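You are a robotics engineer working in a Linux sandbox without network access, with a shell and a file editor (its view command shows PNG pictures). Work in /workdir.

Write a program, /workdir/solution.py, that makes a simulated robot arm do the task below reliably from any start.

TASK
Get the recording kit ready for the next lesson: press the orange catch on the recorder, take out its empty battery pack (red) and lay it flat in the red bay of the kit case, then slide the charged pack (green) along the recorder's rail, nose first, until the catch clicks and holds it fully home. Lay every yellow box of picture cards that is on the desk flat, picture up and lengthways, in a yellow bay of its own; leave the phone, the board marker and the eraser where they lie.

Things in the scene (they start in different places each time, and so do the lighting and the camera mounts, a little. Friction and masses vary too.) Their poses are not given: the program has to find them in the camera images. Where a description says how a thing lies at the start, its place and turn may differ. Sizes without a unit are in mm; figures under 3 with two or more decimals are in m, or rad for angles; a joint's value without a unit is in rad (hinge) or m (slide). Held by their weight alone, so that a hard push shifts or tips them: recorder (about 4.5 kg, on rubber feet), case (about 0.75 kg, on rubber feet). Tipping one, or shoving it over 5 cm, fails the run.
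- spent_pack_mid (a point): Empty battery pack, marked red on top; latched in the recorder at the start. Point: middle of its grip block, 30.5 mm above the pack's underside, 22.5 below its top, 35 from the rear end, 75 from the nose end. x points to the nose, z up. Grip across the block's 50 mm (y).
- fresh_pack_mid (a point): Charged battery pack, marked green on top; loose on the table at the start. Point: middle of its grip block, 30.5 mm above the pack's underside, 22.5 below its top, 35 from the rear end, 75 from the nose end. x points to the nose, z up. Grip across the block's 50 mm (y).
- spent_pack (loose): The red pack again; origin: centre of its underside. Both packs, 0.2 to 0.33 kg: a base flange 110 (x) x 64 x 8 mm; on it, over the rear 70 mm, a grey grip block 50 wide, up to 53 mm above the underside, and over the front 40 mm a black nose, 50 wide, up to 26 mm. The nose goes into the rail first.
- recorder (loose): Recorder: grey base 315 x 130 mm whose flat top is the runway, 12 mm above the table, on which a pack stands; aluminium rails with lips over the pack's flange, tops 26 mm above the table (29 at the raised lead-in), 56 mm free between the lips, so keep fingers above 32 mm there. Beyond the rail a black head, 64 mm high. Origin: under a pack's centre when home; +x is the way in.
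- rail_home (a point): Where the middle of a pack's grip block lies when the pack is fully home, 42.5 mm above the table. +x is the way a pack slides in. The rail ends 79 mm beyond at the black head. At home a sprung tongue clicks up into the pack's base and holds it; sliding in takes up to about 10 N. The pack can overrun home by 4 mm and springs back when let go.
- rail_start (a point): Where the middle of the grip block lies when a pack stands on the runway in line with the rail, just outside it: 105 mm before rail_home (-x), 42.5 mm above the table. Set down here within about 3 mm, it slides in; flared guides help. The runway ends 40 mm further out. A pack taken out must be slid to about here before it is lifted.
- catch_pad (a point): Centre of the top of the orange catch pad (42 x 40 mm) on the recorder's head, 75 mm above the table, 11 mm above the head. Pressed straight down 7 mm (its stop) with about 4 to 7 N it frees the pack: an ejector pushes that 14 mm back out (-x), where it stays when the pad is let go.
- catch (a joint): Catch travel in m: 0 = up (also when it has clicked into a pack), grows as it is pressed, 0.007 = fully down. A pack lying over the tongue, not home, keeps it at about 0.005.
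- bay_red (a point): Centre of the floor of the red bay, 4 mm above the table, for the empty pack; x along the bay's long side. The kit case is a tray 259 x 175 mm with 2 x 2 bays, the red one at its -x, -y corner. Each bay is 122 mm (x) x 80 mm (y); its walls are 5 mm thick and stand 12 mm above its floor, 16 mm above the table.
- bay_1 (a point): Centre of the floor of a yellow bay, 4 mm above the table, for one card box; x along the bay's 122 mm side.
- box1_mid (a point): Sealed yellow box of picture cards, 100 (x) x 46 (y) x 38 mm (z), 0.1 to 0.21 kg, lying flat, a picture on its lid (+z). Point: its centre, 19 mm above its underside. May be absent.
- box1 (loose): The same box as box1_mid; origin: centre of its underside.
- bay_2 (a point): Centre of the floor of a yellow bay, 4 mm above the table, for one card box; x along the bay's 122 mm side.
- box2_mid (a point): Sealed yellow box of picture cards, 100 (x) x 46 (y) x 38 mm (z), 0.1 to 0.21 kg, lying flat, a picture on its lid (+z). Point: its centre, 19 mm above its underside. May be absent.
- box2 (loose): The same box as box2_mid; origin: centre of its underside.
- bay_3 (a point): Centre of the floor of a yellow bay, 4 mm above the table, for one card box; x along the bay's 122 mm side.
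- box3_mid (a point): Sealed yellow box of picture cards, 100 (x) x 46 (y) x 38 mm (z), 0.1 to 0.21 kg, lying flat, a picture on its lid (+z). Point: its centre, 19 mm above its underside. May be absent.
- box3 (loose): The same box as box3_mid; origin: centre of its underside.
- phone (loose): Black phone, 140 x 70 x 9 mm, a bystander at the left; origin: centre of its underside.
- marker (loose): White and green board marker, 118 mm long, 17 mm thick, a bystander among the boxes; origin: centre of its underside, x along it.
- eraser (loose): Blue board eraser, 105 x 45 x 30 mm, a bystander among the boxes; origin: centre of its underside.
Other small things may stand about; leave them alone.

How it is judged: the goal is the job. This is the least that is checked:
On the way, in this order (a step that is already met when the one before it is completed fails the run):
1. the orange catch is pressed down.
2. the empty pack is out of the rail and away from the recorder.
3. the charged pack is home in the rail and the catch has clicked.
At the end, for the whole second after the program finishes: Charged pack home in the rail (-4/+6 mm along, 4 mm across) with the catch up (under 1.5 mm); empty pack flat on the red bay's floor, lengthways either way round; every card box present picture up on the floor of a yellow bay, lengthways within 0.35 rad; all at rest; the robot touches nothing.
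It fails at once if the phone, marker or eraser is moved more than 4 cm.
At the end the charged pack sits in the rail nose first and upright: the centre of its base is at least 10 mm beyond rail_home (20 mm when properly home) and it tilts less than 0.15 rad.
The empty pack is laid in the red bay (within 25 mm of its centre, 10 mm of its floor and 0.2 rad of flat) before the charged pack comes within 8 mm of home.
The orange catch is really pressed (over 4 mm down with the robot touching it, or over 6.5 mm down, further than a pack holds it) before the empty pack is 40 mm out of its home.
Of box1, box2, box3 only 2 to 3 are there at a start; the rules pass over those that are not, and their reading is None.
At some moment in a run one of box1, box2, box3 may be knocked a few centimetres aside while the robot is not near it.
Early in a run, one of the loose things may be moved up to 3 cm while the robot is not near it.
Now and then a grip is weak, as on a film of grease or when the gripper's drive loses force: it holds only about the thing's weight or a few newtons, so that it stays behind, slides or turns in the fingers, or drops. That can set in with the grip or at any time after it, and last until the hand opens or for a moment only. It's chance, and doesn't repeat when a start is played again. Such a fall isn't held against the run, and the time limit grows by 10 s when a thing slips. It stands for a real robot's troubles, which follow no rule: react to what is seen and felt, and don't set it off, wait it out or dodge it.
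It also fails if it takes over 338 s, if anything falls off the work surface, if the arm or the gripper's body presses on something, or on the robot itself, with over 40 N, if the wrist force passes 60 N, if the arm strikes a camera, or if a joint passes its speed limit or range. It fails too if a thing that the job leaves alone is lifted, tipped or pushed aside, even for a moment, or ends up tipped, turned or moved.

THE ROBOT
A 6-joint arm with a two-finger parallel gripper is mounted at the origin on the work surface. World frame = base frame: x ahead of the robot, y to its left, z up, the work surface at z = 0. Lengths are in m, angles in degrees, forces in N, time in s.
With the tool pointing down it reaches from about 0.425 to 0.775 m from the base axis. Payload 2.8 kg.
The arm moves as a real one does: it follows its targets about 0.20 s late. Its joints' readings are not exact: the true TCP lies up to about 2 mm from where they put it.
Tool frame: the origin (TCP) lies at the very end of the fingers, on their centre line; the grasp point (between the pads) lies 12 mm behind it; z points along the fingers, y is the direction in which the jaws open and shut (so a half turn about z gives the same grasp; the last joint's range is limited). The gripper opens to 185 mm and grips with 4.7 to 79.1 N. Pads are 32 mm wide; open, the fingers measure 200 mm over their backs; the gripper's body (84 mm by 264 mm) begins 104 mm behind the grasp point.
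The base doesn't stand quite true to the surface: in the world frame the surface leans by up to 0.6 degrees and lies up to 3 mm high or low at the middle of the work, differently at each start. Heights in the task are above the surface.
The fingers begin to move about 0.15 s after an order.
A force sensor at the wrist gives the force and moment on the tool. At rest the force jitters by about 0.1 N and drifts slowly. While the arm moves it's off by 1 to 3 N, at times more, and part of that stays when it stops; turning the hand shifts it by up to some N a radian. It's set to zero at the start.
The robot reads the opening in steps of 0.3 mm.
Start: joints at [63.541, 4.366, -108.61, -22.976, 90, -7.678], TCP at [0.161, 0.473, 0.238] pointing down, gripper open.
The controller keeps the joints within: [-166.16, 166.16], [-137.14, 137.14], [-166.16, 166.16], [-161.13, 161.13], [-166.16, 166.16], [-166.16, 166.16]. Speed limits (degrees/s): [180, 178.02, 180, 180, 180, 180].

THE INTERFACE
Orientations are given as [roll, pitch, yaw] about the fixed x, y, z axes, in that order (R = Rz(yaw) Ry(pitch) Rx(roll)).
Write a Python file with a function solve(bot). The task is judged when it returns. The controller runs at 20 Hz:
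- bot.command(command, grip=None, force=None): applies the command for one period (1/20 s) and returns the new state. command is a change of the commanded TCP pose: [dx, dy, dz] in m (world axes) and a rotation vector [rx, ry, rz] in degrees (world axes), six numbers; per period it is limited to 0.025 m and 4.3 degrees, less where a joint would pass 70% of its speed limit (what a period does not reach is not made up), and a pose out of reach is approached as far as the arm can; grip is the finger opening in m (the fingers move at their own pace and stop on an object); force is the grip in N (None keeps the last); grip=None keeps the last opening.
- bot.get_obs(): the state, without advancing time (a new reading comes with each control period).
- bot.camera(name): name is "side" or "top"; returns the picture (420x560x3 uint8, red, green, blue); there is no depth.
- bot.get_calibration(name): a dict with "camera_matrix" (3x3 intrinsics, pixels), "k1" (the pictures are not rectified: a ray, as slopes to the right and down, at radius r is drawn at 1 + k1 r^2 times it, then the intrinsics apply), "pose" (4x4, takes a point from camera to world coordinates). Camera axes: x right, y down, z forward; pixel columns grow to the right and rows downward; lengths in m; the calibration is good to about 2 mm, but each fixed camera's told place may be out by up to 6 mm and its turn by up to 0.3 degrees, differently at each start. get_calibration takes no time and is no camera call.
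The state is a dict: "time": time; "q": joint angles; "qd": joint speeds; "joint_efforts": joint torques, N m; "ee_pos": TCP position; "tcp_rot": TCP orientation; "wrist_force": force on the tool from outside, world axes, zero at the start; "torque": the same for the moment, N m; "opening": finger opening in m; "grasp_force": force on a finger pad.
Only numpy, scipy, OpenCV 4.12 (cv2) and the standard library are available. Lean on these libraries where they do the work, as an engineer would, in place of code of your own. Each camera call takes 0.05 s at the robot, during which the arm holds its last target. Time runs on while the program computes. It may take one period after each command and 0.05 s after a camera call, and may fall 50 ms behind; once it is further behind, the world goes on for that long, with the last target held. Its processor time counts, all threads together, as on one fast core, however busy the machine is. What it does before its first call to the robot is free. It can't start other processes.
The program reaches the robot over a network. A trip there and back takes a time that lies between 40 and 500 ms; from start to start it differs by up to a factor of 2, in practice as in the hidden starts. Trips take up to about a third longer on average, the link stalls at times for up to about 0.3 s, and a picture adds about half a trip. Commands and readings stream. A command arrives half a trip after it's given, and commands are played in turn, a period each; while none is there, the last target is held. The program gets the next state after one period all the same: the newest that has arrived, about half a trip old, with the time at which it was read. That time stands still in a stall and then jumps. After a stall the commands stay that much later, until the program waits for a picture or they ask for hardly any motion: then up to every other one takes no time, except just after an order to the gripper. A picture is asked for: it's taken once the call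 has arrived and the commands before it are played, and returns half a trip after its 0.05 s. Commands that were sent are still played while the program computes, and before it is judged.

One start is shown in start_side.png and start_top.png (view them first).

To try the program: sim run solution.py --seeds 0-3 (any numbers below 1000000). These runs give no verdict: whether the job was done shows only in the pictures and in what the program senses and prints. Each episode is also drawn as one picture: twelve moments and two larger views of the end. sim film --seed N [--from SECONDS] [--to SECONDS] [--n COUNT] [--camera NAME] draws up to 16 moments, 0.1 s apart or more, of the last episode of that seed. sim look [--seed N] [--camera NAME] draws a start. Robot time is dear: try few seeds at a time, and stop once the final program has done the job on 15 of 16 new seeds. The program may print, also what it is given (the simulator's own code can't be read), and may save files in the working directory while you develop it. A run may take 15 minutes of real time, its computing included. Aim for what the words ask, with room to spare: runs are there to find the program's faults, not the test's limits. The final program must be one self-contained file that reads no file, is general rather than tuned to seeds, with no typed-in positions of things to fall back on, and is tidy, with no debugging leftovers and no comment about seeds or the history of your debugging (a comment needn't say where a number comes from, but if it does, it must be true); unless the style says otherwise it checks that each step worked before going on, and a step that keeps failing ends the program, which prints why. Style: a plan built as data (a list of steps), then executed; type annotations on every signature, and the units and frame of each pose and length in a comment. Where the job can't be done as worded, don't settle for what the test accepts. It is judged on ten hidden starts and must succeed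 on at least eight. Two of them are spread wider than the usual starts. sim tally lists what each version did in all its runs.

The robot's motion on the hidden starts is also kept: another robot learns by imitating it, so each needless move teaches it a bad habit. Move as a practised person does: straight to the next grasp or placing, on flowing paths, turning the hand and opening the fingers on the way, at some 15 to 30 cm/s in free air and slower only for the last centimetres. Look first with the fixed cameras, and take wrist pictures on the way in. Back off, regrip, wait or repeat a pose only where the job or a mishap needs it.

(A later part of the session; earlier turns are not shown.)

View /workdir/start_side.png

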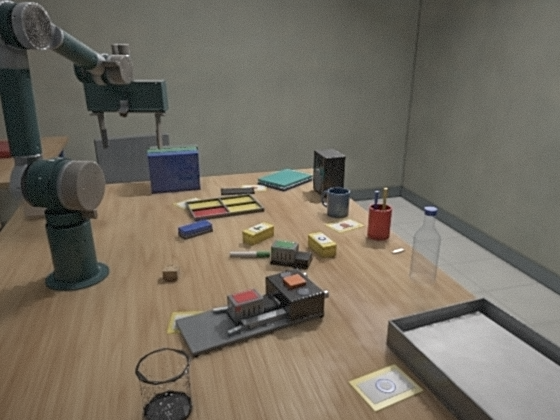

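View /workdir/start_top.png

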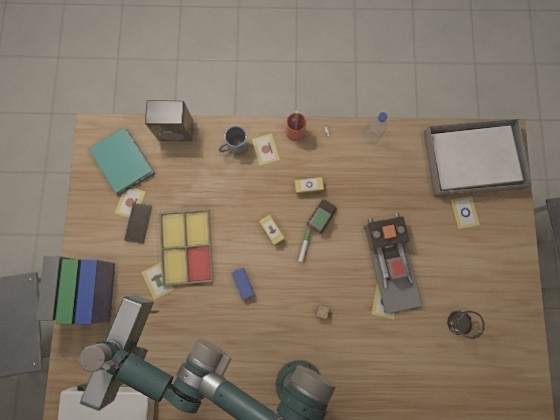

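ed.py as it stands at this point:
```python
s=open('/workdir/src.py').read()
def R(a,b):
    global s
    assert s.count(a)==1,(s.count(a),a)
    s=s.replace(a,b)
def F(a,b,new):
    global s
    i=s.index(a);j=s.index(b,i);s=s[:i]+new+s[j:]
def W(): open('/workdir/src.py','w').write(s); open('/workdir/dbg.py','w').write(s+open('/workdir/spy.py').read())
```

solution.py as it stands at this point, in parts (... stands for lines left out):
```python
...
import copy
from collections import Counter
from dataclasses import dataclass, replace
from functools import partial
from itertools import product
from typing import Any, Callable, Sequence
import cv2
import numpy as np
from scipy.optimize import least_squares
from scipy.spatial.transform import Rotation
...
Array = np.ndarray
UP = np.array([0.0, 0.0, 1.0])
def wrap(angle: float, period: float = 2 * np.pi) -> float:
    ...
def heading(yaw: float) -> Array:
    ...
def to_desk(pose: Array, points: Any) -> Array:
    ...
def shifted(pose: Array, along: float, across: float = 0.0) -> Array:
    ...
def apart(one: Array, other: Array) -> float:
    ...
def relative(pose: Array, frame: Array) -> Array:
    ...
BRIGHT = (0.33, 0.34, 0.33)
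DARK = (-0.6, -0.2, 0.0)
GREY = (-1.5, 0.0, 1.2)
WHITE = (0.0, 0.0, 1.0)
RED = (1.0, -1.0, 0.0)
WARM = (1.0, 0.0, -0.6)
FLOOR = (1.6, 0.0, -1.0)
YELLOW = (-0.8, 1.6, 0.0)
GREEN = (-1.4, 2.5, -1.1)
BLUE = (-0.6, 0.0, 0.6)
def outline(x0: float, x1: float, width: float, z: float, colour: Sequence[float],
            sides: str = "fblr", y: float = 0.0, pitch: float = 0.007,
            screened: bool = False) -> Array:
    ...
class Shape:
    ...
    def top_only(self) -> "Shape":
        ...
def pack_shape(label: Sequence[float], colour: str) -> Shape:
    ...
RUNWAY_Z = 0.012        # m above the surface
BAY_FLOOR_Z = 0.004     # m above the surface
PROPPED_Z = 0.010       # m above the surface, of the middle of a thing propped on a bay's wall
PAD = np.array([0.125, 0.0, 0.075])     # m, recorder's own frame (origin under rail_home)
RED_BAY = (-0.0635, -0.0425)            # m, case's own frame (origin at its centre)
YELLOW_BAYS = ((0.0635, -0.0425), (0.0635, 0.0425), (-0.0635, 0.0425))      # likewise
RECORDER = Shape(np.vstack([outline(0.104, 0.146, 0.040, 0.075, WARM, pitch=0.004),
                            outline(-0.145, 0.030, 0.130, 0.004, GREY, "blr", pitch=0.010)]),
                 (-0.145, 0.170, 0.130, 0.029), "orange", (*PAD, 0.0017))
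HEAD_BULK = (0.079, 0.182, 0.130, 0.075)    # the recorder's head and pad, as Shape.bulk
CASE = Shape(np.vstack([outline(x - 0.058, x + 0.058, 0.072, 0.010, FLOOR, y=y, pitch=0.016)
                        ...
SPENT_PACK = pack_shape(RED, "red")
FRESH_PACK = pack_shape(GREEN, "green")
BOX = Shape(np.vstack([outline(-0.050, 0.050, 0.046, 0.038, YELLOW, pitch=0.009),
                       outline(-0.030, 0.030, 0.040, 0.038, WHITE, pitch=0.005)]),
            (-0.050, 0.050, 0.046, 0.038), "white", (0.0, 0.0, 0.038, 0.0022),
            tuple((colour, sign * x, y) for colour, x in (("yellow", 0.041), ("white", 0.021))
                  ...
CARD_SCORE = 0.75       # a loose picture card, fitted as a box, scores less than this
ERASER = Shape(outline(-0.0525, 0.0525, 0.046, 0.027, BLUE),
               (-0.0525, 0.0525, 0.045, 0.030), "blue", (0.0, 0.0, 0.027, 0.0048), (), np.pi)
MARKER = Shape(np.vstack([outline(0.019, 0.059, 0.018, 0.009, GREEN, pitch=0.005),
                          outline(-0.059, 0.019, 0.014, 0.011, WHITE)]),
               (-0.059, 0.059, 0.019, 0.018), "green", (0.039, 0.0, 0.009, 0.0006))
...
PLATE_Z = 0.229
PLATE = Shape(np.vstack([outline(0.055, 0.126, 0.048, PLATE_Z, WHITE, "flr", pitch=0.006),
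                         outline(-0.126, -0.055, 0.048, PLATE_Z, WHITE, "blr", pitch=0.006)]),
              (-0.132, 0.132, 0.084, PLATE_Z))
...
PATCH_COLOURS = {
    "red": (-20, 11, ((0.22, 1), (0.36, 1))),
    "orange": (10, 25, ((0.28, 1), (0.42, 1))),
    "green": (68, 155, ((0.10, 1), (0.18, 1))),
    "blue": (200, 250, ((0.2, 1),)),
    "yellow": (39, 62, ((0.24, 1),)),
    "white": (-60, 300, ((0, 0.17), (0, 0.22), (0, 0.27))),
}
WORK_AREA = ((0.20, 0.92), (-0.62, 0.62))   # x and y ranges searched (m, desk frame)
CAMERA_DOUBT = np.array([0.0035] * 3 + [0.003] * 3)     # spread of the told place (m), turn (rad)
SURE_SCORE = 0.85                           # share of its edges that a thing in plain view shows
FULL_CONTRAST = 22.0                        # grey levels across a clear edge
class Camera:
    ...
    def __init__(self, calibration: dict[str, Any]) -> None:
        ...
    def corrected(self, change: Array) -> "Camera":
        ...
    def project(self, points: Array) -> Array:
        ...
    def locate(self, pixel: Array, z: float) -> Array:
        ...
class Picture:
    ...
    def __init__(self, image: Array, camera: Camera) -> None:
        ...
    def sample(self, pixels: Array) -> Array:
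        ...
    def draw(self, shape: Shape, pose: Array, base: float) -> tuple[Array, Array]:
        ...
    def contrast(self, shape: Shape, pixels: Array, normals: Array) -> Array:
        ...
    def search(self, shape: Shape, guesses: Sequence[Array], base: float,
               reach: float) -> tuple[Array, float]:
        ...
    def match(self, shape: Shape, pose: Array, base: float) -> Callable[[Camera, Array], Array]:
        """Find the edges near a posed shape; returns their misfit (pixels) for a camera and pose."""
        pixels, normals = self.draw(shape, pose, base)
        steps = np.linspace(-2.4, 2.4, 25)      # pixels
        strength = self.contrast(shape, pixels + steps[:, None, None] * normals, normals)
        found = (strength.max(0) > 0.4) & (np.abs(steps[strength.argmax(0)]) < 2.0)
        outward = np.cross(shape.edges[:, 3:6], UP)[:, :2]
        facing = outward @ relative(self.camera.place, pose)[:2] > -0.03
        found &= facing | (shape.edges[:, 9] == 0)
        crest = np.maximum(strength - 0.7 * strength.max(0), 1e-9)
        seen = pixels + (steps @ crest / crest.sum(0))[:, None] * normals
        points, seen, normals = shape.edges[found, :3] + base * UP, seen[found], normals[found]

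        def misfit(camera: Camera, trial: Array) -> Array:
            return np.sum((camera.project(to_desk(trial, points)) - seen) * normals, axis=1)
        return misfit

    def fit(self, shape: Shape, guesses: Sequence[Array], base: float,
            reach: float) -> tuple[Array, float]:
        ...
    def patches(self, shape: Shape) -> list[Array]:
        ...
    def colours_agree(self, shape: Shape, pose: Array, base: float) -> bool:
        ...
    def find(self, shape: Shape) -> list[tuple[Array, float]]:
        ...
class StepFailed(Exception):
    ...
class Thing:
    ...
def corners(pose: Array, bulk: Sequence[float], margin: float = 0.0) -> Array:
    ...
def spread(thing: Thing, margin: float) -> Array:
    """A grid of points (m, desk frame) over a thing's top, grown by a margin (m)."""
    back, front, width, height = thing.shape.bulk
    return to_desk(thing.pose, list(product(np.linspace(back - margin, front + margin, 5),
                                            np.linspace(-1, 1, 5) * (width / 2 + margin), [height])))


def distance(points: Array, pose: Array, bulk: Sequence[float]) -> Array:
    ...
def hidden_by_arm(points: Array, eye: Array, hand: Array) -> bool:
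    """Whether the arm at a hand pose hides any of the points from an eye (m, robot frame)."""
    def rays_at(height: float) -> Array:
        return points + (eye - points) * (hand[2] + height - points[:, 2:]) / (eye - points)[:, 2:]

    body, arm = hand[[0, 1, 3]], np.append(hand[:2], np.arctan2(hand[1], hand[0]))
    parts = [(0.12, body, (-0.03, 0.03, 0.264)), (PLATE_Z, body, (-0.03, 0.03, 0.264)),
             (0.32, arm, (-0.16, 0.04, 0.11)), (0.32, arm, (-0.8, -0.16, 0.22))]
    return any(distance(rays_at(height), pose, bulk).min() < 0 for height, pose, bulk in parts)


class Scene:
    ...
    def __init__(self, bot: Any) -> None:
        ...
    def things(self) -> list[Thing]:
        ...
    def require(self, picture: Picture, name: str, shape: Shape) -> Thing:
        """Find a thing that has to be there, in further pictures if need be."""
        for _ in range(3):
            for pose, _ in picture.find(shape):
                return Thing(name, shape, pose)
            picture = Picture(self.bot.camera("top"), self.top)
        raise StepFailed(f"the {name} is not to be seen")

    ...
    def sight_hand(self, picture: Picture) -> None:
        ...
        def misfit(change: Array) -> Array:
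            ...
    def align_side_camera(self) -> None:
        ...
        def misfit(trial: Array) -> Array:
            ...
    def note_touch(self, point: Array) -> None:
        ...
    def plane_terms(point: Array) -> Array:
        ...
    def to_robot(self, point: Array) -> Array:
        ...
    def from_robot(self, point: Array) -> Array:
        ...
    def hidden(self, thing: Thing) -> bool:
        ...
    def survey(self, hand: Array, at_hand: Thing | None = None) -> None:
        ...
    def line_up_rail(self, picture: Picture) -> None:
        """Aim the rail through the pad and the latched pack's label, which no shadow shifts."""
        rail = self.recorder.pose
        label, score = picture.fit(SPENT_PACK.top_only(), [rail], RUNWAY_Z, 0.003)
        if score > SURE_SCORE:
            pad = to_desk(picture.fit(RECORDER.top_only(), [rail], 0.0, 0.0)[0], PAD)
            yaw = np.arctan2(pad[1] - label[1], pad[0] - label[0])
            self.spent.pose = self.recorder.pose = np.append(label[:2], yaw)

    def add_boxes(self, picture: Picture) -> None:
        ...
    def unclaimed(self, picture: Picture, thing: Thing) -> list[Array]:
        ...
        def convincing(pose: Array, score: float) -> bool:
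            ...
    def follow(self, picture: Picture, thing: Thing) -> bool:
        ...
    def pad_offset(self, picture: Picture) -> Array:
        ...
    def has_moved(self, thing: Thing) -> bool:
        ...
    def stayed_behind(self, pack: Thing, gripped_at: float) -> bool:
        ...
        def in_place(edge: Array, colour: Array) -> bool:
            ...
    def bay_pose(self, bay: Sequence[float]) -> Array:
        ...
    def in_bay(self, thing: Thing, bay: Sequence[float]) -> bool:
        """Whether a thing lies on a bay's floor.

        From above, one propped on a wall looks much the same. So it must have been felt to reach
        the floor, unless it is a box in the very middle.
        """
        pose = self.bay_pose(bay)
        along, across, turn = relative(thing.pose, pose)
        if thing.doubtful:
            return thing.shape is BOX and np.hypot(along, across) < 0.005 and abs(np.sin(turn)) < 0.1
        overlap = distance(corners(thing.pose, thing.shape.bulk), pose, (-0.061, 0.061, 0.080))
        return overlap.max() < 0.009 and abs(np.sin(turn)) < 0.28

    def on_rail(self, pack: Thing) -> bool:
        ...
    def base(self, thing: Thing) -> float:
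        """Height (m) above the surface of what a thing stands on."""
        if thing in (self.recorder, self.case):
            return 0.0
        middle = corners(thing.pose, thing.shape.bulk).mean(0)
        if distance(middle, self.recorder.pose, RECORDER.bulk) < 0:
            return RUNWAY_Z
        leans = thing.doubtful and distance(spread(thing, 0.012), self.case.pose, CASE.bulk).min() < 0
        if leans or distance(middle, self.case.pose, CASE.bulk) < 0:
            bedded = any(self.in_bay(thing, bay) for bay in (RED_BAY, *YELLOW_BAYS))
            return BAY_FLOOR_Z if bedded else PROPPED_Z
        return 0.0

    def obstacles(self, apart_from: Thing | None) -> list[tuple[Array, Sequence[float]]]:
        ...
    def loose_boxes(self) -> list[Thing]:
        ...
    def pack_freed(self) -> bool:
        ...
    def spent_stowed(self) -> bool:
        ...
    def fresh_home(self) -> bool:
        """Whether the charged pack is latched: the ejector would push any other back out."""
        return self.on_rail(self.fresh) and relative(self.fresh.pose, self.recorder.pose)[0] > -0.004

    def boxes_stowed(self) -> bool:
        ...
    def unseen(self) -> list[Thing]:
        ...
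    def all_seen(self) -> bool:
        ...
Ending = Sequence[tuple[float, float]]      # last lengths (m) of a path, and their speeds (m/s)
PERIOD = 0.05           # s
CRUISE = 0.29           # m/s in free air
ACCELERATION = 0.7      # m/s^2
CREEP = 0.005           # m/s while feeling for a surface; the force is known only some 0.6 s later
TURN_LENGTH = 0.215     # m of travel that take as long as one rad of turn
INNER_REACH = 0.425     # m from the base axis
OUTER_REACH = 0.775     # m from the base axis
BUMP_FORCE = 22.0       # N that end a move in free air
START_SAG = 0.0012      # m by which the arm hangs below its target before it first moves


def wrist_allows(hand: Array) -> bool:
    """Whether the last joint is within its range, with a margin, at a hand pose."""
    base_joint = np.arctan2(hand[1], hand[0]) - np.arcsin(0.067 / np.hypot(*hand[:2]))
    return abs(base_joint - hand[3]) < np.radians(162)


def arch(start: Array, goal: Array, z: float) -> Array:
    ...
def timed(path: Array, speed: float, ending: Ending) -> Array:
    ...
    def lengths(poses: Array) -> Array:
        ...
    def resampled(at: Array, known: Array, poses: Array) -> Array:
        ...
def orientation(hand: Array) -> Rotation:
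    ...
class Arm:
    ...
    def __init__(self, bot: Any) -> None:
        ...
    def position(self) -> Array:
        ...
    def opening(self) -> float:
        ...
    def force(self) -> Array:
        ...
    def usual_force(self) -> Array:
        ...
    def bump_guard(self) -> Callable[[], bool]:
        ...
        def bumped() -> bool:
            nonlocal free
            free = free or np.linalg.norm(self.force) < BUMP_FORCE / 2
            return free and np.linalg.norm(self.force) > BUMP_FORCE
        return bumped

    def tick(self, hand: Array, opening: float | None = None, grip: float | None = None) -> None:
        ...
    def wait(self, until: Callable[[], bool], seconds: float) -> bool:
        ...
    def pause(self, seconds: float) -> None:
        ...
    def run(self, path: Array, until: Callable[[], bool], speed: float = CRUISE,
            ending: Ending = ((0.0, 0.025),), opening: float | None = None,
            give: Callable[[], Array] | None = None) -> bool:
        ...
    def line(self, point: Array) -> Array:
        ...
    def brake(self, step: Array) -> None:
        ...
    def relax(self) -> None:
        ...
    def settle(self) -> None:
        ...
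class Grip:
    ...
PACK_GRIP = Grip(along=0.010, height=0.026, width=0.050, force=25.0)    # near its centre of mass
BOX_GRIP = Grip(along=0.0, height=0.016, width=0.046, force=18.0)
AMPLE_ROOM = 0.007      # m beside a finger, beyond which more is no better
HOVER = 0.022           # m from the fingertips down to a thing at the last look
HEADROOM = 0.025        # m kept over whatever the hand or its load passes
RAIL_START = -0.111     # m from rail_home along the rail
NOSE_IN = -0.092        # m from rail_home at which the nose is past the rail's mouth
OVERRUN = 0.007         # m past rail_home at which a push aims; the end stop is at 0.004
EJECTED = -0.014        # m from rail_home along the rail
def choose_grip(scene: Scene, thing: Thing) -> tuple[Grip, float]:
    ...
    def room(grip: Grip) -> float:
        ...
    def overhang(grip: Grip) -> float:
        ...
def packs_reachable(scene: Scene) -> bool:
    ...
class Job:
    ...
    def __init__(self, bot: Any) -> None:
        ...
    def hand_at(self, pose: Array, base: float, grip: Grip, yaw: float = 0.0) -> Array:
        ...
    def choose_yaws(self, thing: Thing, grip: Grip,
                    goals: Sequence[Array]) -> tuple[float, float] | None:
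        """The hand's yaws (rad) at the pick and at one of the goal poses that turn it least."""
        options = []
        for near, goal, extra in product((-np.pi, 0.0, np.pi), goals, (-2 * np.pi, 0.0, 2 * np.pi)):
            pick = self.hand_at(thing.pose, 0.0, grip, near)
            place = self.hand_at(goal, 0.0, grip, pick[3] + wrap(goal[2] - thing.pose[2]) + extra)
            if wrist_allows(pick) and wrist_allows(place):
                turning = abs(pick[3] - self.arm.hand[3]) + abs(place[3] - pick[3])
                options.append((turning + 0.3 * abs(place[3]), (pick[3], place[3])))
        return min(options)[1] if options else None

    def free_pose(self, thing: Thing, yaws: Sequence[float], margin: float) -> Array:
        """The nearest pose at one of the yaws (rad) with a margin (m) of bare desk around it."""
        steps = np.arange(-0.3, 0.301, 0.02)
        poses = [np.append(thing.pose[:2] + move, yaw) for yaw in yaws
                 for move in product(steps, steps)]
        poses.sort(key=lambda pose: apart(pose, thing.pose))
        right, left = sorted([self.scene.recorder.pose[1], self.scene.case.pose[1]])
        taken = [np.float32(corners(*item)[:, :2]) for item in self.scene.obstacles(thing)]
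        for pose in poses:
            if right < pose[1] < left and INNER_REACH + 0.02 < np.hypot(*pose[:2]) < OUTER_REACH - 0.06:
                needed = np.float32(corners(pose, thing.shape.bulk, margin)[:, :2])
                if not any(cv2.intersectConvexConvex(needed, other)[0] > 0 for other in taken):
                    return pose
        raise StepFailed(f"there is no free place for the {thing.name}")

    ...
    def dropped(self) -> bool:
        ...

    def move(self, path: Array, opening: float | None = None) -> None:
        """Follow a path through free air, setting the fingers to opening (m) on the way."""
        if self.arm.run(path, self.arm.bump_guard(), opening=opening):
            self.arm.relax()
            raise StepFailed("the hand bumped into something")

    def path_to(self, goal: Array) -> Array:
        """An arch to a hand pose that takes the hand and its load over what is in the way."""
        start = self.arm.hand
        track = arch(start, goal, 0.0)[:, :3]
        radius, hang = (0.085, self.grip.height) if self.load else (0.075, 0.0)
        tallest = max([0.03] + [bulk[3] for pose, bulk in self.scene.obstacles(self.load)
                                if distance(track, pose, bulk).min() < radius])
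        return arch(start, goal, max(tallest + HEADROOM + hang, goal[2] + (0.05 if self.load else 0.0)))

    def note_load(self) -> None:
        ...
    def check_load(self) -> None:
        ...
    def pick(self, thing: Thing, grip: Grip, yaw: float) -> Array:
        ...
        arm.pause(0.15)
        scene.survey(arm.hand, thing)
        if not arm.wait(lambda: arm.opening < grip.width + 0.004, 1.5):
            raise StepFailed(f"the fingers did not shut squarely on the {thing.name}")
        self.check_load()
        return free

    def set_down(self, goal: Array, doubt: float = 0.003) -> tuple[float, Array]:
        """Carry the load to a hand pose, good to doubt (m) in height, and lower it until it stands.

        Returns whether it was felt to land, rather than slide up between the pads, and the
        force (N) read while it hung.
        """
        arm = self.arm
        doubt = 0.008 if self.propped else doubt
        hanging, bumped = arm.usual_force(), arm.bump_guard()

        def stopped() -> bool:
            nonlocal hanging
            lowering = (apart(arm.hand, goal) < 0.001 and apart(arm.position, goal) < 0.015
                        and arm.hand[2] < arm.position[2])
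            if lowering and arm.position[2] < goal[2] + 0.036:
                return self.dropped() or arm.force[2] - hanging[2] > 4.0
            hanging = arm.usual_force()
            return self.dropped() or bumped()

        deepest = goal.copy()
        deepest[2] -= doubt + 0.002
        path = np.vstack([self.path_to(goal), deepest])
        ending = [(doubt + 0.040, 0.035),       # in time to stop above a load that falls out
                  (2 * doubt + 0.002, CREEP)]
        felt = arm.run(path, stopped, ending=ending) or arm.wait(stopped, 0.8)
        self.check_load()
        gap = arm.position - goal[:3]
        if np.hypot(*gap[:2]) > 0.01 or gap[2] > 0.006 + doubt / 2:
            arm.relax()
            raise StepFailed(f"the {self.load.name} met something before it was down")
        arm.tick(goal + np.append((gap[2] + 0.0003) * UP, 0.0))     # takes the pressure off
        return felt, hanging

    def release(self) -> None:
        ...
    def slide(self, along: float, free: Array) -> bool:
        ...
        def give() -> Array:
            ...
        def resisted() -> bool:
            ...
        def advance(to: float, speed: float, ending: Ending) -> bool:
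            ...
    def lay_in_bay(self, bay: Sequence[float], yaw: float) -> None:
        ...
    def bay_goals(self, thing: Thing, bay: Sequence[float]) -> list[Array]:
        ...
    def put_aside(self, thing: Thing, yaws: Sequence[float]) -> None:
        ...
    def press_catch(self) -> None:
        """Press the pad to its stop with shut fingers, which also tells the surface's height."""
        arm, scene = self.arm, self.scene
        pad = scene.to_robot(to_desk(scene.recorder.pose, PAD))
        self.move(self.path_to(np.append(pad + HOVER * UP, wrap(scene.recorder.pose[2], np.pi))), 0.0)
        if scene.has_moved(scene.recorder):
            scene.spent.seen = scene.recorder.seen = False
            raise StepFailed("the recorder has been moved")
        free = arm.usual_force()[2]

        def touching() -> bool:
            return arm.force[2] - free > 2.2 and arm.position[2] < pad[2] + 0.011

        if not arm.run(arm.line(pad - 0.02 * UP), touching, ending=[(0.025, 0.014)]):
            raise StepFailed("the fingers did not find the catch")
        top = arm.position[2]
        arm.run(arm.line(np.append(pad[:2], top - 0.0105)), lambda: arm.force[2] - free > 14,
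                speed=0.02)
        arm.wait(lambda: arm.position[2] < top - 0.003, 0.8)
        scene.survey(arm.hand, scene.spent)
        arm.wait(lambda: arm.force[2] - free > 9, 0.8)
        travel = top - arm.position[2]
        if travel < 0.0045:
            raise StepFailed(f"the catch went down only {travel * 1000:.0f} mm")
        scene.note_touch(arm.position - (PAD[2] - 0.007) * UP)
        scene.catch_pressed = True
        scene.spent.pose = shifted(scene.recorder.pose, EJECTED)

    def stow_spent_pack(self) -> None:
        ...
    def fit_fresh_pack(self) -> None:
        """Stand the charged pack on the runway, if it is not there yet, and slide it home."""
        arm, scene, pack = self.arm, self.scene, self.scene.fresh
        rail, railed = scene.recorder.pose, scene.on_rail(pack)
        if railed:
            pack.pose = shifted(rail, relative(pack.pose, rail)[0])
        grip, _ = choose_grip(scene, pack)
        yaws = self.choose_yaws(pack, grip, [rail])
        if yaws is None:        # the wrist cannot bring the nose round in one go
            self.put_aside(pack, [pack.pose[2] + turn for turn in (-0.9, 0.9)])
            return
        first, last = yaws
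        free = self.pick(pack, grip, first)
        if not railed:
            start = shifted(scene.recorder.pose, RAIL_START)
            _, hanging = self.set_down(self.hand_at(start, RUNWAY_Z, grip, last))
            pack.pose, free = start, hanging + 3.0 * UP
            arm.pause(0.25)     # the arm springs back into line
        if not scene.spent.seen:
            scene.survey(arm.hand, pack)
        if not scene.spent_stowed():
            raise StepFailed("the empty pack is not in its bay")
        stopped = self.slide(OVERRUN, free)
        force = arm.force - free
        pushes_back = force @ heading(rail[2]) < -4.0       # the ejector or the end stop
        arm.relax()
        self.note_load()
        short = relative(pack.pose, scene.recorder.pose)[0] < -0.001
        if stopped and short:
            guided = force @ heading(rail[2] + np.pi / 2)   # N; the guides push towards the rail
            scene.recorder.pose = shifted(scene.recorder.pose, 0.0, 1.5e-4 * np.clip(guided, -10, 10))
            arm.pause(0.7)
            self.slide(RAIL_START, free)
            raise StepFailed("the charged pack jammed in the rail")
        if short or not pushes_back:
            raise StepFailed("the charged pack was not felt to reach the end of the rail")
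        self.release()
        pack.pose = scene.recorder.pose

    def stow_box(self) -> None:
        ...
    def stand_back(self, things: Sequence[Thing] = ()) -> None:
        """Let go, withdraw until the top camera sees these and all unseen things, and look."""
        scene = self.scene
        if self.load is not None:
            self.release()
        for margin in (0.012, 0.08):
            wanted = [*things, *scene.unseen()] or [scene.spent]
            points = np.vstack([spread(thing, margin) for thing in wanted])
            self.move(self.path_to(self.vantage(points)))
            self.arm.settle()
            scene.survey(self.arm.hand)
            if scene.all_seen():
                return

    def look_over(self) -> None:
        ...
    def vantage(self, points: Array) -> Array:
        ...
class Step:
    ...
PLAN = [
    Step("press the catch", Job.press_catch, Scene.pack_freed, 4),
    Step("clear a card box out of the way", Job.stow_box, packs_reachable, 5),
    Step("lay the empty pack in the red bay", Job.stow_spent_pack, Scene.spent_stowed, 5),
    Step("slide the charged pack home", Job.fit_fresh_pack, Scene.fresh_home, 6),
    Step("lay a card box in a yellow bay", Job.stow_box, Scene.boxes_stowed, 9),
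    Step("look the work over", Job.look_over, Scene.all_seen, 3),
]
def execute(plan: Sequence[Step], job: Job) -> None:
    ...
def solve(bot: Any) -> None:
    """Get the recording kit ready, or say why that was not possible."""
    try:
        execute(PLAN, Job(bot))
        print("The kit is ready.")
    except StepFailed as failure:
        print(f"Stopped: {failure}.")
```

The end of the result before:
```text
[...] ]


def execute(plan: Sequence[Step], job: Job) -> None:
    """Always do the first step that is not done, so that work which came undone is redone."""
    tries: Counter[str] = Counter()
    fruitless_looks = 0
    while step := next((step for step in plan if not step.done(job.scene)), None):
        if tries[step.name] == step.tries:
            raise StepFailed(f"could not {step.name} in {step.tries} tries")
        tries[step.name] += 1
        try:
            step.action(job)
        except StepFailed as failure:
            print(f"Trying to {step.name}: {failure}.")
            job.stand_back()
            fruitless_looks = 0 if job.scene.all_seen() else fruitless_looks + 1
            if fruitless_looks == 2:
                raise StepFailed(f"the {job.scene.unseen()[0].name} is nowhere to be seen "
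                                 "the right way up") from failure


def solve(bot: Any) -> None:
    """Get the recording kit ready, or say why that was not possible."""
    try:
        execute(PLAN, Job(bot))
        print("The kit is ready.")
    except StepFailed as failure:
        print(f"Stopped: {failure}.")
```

```bash
cd /workdir; python3 - <<'E'
from ed import *
import ed
R("-> tuple[float, Array]:\n        \"\"\"Carry","-> tuple[bool, Array]:\n        \"\"\"Carry")
R('''    def path_to(self, goal: Array) -> Array:
        """An arch to a hand pose that takes the hand and its load over what is in the way."""''','''    def path_to(self, goal: Array, descent: float = 0.02) -> Array:
        """An arch over all that is in the way, with at least this descent (m) to a hand pose."""''')
R("goal[2] + (0.05 if self.load else 0.0)","goal[2] + descent")
R("self.path_to(goal), deepest","self.path_to(goal, 0.05), deepest")
R("self.path_to(self.vantage(points))","self.path_to(self.vantage(points), 0.0)")
R('''            return arm.force[2] - free > 2.2 and arm.position[2] < pad[2] + 0.011
''','''            nonlocal free
            if arm.position[2] > pad[2] + 0.010:
                free = arm.usual_force()[2]
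                return False
            return arm.force[2] - free > 2.2
''')
R('''        execute(PLAN, Job(bot))
''','''        job = Job(bot)
        execute(PLAN, job)
        if len(job.scene.boxes) < 2:
            raise StepFailed("fewer than two card boxes were found")
''')
R('''print("The kit is ready.")''','''print(f"The kit is ready, with {len(job.scene.boxes)} card boxes.")''')
R('"""Find the edges near a posed shape; returns their misfit (pixels) for a camera and pose."""','"""Find a posed shape\'s edges; returns their misfit (pixels) for a camera and a pose."""')
R('''    return to_desk(thing.pose, list(product(np.linspace(back - margin, front + margin, 5),
                                            np.linspace(-1, 1, 5) * (width / 2 + margin), [height])))''','''    along = np.linspace(back - margin, front + margin, 5)
    across = np.linspace(-1, 1, 5) * (width / 2 + margin)
    return to_desk(thing.pose, list(product(along, across, [height])))''')
R('''        if thing.doubtful:
            return thing.shape is BOX and np.hypot(along, across) < 0.005 and abs(np.sin(turn)) < 0.1''','''        skew = abs(wrap(turn, np.pi))
        if thing.doubtful:
            return thing.shape is BOX and np.hypot(along, across) < 0.005 and skew < 0.1''')
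R("abs(np.sin(turn)) < 0.28","skew < 0.28")
R('''        leans = thing.doubtful and distance(spread(thing, 0.012), self.case.pose, CASE.bulk).min() < 0
        if leans or distance(middle, self.case.pose, CASE.bulk) < 0:''','''        footing = spread(thing, 0.012) if thing.doubtful else middle    # a fallen thing may lean
        if distance(footing, self.case.pose, CASE.bulk).min() < 0:''')
R('''        return self.on_rail(self.fresh) and relative(self.fresh.pose, self.recorder.pose)[0] > -0.004''','''        along = relative(self.fresh.pose, self.recorder.pose)[0]
        return self.on_rail(self.fresh) and along > -0.004''')
R('''        for near, goal, extra in product((-np.pi, 0.0, np.pi), goals, (-2 * np.pi, 0.0, 2 * np.pi)):
            pick = self.hand_at(thing.pose, 0.0, grip, near)
            place = self.hand_at(goal, 0.0, grip, pick[3] + wrap(goal[2] - thing.pose[2]) + extra)''','''        for half_turns, full_turns, goal in product((-1, 0, 1), (-1, 0, 1), goals):
            turn = wrap(goal[2] - thing.pose[2]) + full_turns * 2 * np.pi
            pick = self.hand_at(thing.pose, 0.0, grip, half_turns * np.pi)
            place = self.hand_at(goal, 0.0, grip, pick[3] + turn)''')
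R('''            if right < pose[1] < left and INNER_REACH + 0.02 < np.hypot(*pose[:2]) < OUTER_REACH - 0.06:''','''            radius = np.hypot(*pose[:2])
            if right < pose[1] < left and INNER_REACH + 0.02 < radius < OUTER_REACH - 0.06:''')
R('''        self.move(self.path_to(np.append(pad + HOVER * UP, wrap(scene.recorder.pose[2], np.pi))), 0.0)''','''        hover = np.append(pad + HOVER * UP, wrap(scene.recorder.pose[2], np.pi))
        self.move(self.path_to(hover), opening=0.0)''')
R('''            guided = force @ heading(rail[2] + np.pi / 2)   # N; the guides push towards the rail
            scene.recorder.pose = shifted(scene.recorder.pose, 0.0, 1.5e-4 * np.clip(guided, -10, 10))''','''            # The flared guides push towards the rail's true line.
            guided = np.clip(force @ heading(rail[2] + np.pi / 2), -10, 10)
            scene.recorder.pose = shifted(scene.recorder.pose, 0.0, 1.5e-4 * guided)''')
R("top-level" if False else "which no shadow shifts.","which are clearer than its base.") if False else None
R('"""Aim the rail through the pad and the latched pack\'s label, which no shadow shifts."""','"""Aim the rail through the pad and the latched pack\'s label, its two sharpest marks."""')
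R('''    parts = [(0.12,''','''    # Height above the TCP, pose and footprint (m) of the gripper's body, the wrist and the forearm.
    parts = [(0.12,''')
R('''            for pose, _ in picture.find(shape):
                return Thing(name, shape, pose)''','''            if found := picture.find(shape):
                return Thing(name, shape, found[0][0])''')
R("np.arcsin(0.067 /","np.arcsin(ARM_OFFSET /")
R("BUMP_FORCE = ","ARM_OFFSET = 0.067      # m by which the TCP lies left of the arm's plane\nBUMP_FORCE = ")
W()
E
grep -v '#DBG' src.py > solution.py; awk 'length>100{print FILENAME": "FNR}' solution.py
cat > /tmp/h.py <<'E'
exec(open('/tmp/s.py').read().split('rng=')[0]);dbg.LOG=lambda *a:None
V={'haze':lambda i:i*.7+55,'dark':lambda i:i*.6,'warm':lambda i:i*[1.06,1,.92],'cool':lambda i:i*[.95,1,1.08],'bright':lambda i:i*1.25}
bad={k:[] for k in V}
for s in range(24):
    d=load(s);a=Scene(B(d))
    for k,f in V.items():
        e=dict(d);e['top']=[np.clip(f(d['top'][0].astype(float)),0,255).astype(np.uint8)]
        try:
            b=Scene(B(e));err=max(min(apart(t.pose,u.pose) for u in b.things) for t in a.things)
            if len(a.things)!=len(b.things) or err>.003: bad[k].append((s,len(a.boxes),len(b.boxes),len(b.bystanders),round(err*1e3)))
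        except StepFailed as x: bad[k].append((s,str(x)[4:14]))
for k in bad:print(k,bad[k])
E
python3 /tmp/h.py
```

```text
solution.py: 1275
haze [(6, 3, 3, 1, 100), (21, 2, 2, 1, 210)]
dark []
warm [(0, 2, 1, 2, 132), (1, 3, 1, 2, 102), (2, 3, 1, 2, 187), (3, 3, 2, 2, 120), (4, 2, 0, 2, 160), (5, 2, 1, 2, 156), (6, 3, 0, 1, 199), (7, 3, 2, 2, 115), (8, 2, 1, 2, 196), (9, 2, 1, 2, 126), (10, 'recorder i'), (11, 3, 1, 2, 148), (12, 3, 1, 2, 200), (13, 2, 0, 2, 174), (14, 2, 1, 2, 211), (15, 3, 2, 1, 136), (17, 2, 0, 2, 150), (18, 2, 0, 2, 168), (19, 3, 1, 2, 172), (20, 2, 1, 2, 137), (21, 2, 1, 1, 210), (22, 3, 2, 2, 126), (23, 3, 1, 2, 115)]
cool [(18, 2, 2, 1, 131)]
bright []
```

```bash
cd /workdir; sed -n 1275p solution.py; python3 - <<'E'
exec(open('/tmp/s.py').read().split('rng=')[0]);dbg.LOG=lambda *a:None
o=[]
for s in range(24):
    d=load(s);a=Scene(B(d));P=Picture(d['top'][0],a.top);m=d['top'][0].reshape(-1,3).mean(0)
    w=P.sample(a.top.project(to_desk(a.boxes[0].pose,[[[x,0,.038] for x in(-.02,.02)]]))).mean((0,1));o.append([m[0]/m[2],w[0]/w[2]])
print(np.min(o,0),np.max(o,0),np.std(o,0))
E
```

```text
        """The nearest raised hand pose at which the arm hides none of the points (m, desk frame)."""
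[1.23 1.05] [1.32 1.2 ] [0.02 0.03]
```

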